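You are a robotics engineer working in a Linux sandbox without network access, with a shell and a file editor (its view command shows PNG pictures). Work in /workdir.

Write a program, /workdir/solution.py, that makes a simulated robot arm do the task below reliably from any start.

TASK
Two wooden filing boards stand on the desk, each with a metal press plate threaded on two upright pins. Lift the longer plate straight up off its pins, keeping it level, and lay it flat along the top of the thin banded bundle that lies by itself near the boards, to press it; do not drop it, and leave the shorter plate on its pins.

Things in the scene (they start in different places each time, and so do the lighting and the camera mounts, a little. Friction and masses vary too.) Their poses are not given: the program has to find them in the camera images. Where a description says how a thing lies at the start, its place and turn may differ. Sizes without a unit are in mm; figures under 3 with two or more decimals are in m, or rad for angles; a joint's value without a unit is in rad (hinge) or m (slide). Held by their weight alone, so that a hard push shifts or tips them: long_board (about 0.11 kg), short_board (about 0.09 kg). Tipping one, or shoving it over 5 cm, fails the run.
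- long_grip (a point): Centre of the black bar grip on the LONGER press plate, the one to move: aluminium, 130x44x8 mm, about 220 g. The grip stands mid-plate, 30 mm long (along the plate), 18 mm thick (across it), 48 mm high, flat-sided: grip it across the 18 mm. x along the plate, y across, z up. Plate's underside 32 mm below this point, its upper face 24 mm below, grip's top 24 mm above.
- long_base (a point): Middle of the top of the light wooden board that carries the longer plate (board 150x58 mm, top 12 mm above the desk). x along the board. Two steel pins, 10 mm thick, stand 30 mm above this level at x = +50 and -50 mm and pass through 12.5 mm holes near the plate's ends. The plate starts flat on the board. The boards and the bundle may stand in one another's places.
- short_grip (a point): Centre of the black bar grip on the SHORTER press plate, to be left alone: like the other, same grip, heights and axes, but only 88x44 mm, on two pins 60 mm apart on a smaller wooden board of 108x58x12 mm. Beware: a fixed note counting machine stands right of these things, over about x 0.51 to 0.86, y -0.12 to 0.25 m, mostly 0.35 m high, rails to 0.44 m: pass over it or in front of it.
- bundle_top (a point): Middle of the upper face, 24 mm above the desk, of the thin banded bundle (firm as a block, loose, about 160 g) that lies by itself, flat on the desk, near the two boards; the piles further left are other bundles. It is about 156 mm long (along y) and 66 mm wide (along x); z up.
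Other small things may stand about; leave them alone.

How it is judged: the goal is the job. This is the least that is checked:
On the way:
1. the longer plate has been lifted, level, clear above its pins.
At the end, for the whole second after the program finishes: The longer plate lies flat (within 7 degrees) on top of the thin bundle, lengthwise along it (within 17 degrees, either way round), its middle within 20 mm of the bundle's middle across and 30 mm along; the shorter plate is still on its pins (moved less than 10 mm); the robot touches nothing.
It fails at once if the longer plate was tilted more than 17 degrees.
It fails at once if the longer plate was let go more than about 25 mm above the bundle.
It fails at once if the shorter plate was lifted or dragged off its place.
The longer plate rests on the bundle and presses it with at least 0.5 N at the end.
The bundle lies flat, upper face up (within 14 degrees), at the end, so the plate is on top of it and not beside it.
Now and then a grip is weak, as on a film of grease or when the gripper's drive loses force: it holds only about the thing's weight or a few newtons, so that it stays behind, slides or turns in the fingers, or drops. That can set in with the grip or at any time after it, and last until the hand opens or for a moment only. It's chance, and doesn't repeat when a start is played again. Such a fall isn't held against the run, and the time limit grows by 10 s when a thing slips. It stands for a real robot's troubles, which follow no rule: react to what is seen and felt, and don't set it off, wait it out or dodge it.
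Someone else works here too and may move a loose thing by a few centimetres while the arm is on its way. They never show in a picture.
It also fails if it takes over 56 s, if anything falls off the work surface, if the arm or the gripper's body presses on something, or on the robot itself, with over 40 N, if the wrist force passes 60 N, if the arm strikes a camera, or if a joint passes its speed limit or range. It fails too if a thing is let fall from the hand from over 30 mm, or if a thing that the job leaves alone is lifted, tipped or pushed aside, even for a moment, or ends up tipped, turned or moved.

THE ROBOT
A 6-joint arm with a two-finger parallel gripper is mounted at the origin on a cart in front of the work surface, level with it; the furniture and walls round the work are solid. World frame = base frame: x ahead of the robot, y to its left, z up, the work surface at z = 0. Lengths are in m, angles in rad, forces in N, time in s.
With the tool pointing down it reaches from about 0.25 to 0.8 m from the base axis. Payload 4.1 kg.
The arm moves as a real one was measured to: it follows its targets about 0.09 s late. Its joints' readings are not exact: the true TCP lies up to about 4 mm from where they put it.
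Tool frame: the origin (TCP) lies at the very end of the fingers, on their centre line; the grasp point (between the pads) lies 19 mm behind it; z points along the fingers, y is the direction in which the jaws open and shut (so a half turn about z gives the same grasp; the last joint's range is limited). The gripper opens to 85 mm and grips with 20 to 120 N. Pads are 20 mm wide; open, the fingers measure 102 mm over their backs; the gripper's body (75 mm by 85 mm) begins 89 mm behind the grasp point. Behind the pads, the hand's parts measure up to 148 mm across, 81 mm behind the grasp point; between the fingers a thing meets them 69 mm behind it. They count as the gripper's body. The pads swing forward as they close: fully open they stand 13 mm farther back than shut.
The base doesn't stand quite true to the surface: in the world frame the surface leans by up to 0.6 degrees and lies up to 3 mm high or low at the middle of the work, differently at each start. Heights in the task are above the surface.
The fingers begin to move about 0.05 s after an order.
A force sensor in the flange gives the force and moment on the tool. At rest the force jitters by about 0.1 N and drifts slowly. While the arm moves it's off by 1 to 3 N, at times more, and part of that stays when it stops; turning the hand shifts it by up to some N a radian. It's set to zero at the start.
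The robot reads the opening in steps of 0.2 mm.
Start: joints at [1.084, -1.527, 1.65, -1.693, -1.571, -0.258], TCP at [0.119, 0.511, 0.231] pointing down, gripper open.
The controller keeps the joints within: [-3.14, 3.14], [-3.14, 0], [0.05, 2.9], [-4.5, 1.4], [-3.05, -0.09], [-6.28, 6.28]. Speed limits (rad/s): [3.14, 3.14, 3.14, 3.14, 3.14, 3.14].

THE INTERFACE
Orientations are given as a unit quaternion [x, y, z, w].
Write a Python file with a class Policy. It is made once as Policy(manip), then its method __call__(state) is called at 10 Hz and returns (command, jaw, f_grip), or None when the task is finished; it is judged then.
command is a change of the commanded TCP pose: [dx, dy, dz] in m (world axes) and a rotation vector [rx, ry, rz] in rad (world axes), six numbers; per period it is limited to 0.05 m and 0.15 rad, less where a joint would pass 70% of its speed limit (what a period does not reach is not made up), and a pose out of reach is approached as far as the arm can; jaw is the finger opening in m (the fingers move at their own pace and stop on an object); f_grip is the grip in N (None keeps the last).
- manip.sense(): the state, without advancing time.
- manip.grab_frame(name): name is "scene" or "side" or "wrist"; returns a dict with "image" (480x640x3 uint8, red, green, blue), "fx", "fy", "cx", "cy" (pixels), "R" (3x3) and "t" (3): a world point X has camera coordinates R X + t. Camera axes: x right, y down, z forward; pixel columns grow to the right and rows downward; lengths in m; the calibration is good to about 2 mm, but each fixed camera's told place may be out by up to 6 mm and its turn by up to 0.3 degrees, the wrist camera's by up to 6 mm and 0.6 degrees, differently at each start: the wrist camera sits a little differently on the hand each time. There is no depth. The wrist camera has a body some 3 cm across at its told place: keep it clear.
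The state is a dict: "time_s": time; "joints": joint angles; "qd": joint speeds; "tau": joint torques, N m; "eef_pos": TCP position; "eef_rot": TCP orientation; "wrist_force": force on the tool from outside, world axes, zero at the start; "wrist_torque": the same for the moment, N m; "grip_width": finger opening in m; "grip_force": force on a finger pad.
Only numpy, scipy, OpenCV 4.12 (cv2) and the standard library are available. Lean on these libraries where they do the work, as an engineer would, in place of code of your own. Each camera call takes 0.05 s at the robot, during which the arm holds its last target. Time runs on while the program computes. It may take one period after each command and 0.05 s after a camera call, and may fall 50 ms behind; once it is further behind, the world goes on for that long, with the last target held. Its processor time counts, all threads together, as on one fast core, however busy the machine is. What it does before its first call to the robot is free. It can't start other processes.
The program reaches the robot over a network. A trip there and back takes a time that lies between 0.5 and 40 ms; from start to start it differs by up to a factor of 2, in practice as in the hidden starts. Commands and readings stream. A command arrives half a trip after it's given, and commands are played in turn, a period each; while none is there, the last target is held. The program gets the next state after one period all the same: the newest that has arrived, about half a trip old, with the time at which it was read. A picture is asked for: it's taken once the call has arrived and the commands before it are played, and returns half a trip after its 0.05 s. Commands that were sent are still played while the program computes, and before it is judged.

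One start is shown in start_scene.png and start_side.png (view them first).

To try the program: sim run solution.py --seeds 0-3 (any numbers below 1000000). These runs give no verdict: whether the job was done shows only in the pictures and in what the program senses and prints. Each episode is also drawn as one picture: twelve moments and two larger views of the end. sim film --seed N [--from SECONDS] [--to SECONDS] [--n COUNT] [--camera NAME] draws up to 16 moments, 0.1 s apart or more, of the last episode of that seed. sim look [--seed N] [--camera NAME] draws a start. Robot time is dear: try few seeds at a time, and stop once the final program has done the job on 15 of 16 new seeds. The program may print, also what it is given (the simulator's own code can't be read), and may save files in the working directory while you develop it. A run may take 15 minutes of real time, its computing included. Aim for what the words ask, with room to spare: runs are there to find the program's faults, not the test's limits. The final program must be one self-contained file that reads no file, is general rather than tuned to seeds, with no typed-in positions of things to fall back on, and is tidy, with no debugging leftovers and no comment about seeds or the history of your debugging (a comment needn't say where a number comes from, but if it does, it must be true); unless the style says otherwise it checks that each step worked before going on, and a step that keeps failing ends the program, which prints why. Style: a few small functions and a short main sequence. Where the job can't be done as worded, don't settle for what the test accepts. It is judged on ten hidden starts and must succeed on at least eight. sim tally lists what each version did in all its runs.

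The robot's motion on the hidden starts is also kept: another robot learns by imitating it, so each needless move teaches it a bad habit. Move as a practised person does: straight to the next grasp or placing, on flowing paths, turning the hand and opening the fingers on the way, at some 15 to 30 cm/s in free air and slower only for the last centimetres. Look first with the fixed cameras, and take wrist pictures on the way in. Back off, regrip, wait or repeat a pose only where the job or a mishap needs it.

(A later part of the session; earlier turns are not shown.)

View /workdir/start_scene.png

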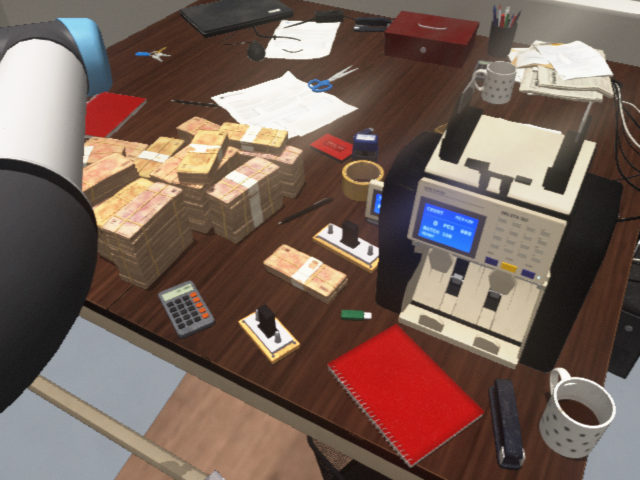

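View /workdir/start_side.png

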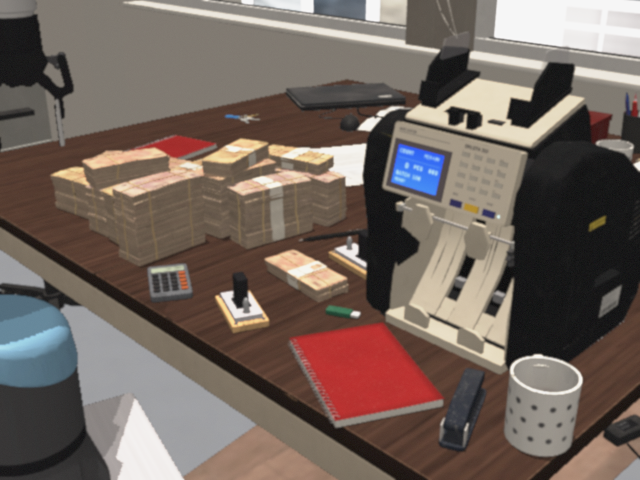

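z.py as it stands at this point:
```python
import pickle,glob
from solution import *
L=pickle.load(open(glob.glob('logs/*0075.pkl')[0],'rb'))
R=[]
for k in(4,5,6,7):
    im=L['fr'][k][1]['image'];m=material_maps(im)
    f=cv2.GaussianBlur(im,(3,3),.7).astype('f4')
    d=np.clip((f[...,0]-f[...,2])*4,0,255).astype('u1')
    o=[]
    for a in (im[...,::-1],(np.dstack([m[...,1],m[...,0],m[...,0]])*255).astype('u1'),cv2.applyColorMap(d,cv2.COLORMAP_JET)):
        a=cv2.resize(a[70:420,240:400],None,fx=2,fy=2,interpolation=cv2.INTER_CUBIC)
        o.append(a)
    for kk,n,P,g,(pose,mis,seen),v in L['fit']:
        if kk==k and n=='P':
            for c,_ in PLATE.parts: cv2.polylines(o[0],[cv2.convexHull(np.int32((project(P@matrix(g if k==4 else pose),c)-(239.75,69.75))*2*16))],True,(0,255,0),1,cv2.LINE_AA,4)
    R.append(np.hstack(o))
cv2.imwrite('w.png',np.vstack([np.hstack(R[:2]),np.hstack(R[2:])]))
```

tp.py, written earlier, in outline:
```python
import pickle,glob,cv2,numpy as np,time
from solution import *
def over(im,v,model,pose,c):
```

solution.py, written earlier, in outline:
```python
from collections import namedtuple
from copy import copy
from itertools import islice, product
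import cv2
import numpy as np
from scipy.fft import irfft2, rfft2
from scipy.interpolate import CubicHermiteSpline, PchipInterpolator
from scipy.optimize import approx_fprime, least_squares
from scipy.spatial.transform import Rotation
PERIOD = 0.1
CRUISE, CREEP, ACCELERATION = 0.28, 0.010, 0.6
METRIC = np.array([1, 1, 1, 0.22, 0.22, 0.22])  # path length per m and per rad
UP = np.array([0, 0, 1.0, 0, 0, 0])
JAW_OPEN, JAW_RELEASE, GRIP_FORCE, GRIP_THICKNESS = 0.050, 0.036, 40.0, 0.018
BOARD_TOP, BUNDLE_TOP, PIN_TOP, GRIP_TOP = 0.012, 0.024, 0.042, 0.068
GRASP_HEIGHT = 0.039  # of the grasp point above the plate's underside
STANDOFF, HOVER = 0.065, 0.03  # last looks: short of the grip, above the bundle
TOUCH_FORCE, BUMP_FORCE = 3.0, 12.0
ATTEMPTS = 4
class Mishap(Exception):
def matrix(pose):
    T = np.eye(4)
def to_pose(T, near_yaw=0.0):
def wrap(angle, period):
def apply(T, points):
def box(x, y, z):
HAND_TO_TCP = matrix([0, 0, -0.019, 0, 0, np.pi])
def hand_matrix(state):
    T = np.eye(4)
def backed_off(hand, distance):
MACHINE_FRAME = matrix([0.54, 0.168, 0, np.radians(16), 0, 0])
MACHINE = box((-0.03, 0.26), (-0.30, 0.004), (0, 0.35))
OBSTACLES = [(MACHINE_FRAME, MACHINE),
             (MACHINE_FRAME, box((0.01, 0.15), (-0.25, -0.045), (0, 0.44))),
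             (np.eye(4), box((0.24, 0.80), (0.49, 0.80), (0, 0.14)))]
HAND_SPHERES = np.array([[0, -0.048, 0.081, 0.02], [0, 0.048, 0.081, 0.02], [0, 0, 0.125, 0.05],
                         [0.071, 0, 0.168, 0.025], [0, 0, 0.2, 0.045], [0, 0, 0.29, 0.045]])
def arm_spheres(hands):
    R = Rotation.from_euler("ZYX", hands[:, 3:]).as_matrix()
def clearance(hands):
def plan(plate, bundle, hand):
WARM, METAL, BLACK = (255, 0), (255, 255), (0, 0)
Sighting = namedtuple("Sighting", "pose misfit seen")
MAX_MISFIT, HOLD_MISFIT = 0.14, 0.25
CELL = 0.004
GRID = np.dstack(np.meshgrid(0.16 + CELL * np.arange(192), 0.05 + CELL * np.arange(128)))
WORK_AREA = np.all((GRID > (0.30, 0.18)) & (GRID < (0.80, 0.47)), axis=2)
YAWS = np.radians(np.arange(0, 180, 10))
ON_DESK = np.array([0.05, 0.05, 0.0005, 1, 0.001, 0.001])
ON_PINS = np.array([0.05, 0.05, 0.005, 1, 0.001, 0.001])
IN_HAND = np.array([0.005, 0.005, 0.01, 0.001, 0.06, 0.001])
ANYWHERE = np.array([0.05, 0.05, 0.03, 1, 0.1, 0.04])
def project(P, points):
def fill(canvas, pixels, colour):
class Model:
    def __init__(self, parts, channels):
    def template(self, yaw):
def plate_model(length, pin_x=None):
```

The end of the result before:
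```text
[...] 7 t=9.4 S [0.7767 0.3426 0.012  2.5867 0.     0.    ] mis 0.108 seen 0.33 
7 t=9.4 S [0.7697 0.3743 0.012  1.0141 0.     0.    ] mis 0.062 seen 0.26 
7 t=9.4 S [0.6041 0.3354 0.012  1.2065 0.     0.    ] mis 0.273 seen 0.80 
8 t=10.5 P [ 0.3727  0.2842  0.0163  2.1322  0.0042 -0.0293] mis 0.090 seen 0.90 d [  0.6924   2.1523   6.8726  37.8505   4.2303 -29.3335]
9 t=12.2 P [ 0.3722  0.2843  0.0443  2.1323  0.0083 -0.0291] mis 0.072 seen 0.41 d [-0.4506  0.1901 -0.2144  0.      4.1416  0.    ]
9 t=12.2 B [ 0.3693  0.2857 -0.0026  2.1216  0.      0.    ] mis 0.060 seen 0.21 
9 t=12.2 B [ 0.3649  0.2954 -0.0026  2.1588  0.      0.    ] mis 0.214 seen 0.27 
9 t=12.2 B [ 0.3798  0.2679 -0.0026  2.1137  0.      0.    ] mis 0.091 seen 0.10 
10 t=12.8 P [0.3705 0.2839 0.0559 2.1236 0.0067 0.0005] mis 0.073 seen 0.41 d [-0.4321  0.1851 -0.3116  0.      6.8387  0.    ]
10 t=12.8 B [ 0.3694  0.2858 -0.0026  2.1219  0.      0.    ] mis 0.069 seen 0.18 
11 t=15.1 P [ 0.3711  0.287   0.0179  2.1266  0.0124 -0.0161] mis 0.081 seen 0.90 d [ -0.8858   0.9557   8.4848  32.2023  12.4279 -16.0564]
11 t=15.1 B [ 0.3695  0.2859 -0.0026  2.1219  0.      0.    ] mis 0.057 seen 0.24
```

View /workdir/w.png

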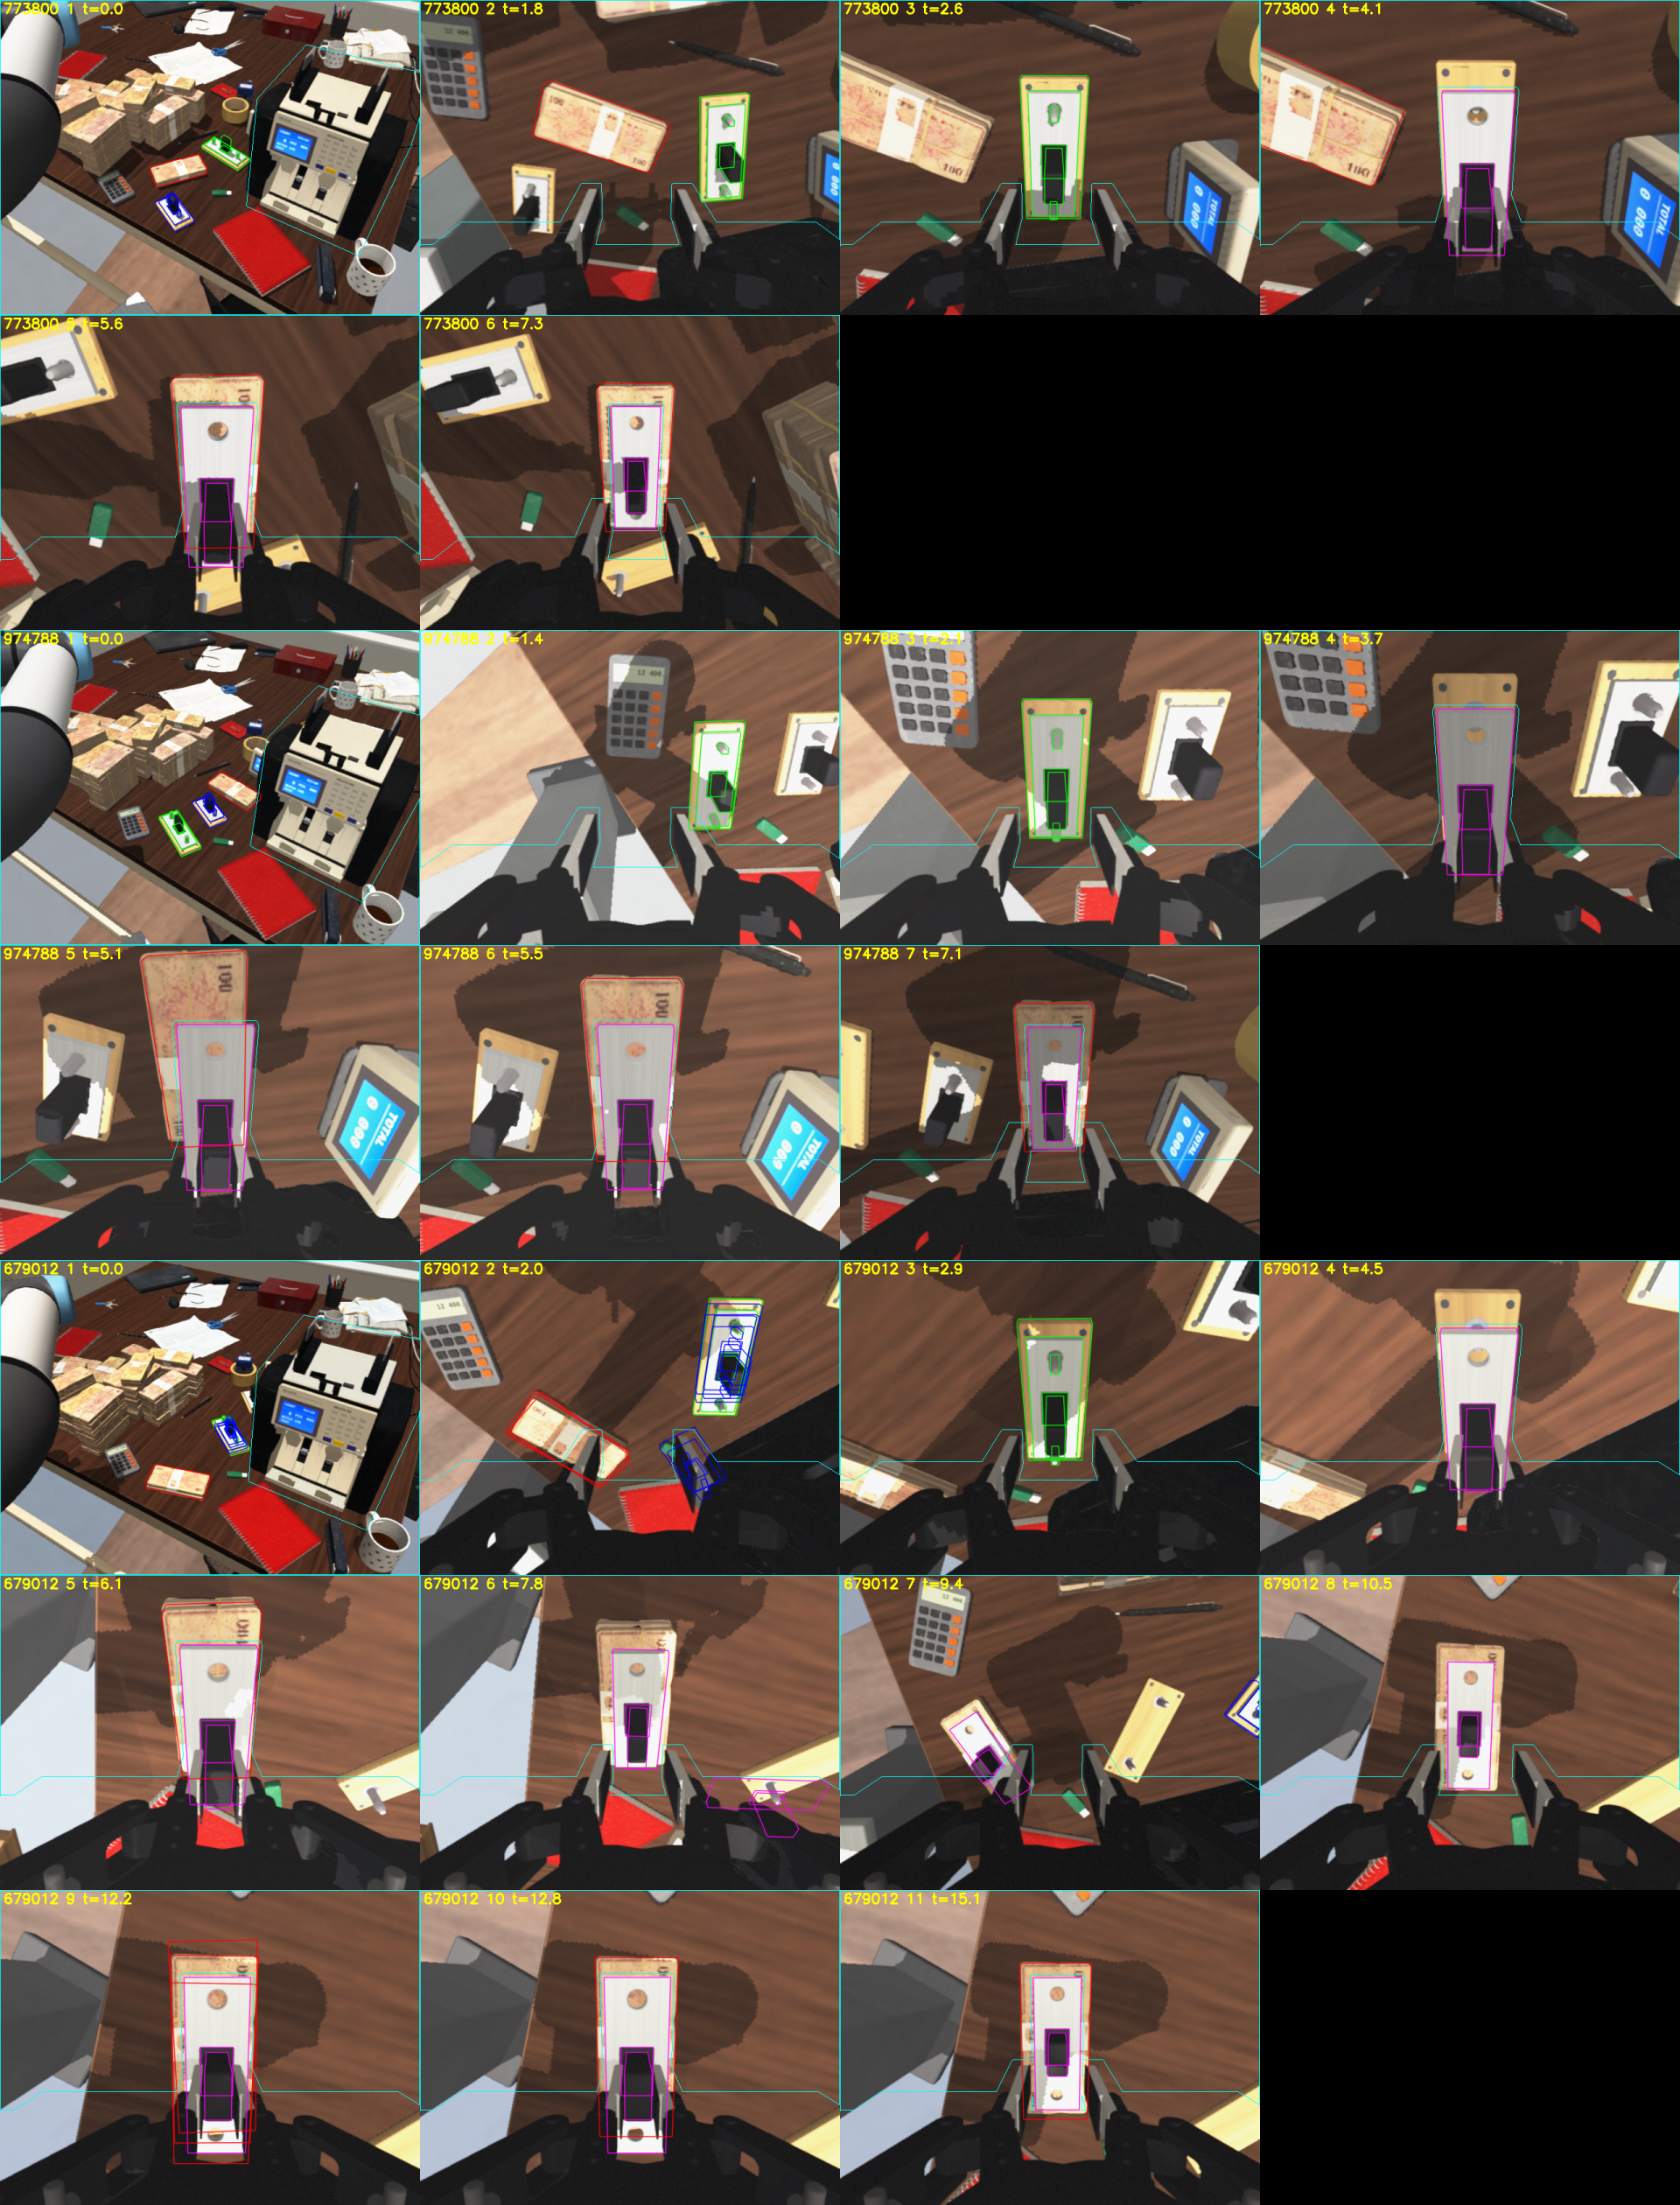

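```bash
cd /workdir; cat > z.py <<'E'
from solution import *
np.set_printoptions(precision=3,suppress=True,linewidth=200)
for z in (.093,.063):
 for lean in(-30,-35,-40,-45,-50,-55):
  h=np.array([[.661,.288,z,np.radians(16),np.radians(lean),0]])
  c,r,_=arm_spheres(h);l=apply(np.linalg.inv(MACHINE_FRAME),c[:,0])
  out=np.maximum(MACHINE[0]-l,l-MACHINE[-1]);d=np.linalg.norm(np.maximum(out,0),axis=1)+np.minimum(out.max(1),0)-r
  print(z,lean,(d*1e3).round().astype(int),l[10],l[11])
E
python3 z.py; sim film --seed 0 --from 5.3 --to 5.85 --n 4 --camera side; sim look --help
```

```text
0.093 -30 [ 10 106  28  53  33  33  51  80 111 146  22  20  18  22  37  59] [-0.092 -0.059  0.294] [-0.09  -0.029  0.294]
0.093 -35 [ 10 106  28  53  33  33  66  94 122 152  39  37  35  37  49  68] [-0.109 -0.059  0.273] [-0.107 -0.029  0.273]
0.093 -40 [ 10 106  28  53  33  33  79 105 130 157  55  52  50  51  62  78] [-0.125 -0.059  0.251] [-0.122 -0.03   0.251]
0.093 -45 [ 10 106  28  53  33  37  90 113 137 160  68  65  63  64  72  87] [-0.138 -0.059  0.227] [-0.135 -0.03   0.227]
0.093 -50 [ 10 106  28  53  33  44  98 119 140 161  79  76  74  74  82  95] [-0.149 -0.059  0.203] [-0.146 -0.03   0.203]
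0.093 -55 [ 10 106  28  53  33  52 104 123 141 160  88  85  83  83  89 102] [-0.158 -0.06   0.178] [-0.155 -0.03   0.178]
0.063 -30 [ 10 106  28  53  33  33  49  77 104 134  22  20  18  22  37  59] [-0.092 -0.059  0.264] [-0.09  -0.029  0.264]
0.063 -35 [ 10 106  28  53  33  33  64  89 115 141  39  37  35  37  49  68] [-0.109 -0.059  0.243] [-0.107 -0.029  0.243]
0.063 -40 [ 10 106  28  53  33  33  77 100 124 147  55  52  50  51  62  78] [-0.125 -0.059  0.221] [-0.122 -0.03   0.221]
0.063 -45 [ 10 106  28  53  33  37  87 108 129 151  68  65  63  64  72  87] [-0.138 -0.059  0.197] [-0.135 -0.03   0.197]
0.063 -50 [ 10 106  28  53  33  44  96 114 133 151  79  76  74  74  82  95] [-0.149 -0.059  0.173] [-0.146 -0.03   0.173]
0.063 -55 [ 10 106  28  53  33  52 102 118 134 150  88  85  83  83  89 102] [-0.158 -0.06   0.148] [-0.155 -0.03   0.148]
picture: /workdir/pics/part_0_0.png
usage: sim look [-h] [--seed SEED] [--camera CAMERA]

options:
  -h, --help       show this help message and exit
  --seed SEED
  --camera CAMERA
```

View /workdir/pics/part_0_0.png

```bash
cd /workdir; cat > z.py <<'E'
from tp import *
f=D[0]['side'];K,E=camera_matrices(f);P=K@E[:3]
im=cv2.imread('pics/film_20_0.png')[675:,600:];im=cv2.resize(im,(1280,960))
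for lean,col in((-40,(0,255,0)),(-28,(0,0,255))):
    c,r,_=arm_spheres(np.array([[.661,.288,.093,np.radians(16),np.radians(lean),0]]))
    for p,rr in zip(c[:,0],r):
        cv2.circle(im,np.int32(project(P,p)*2),int(2*rr*K[0,0]/apply(E,p)[2]),col,1)
cv2.imwrite('w.png',im)
E
python3 z.py
```

View /workdir/w.png

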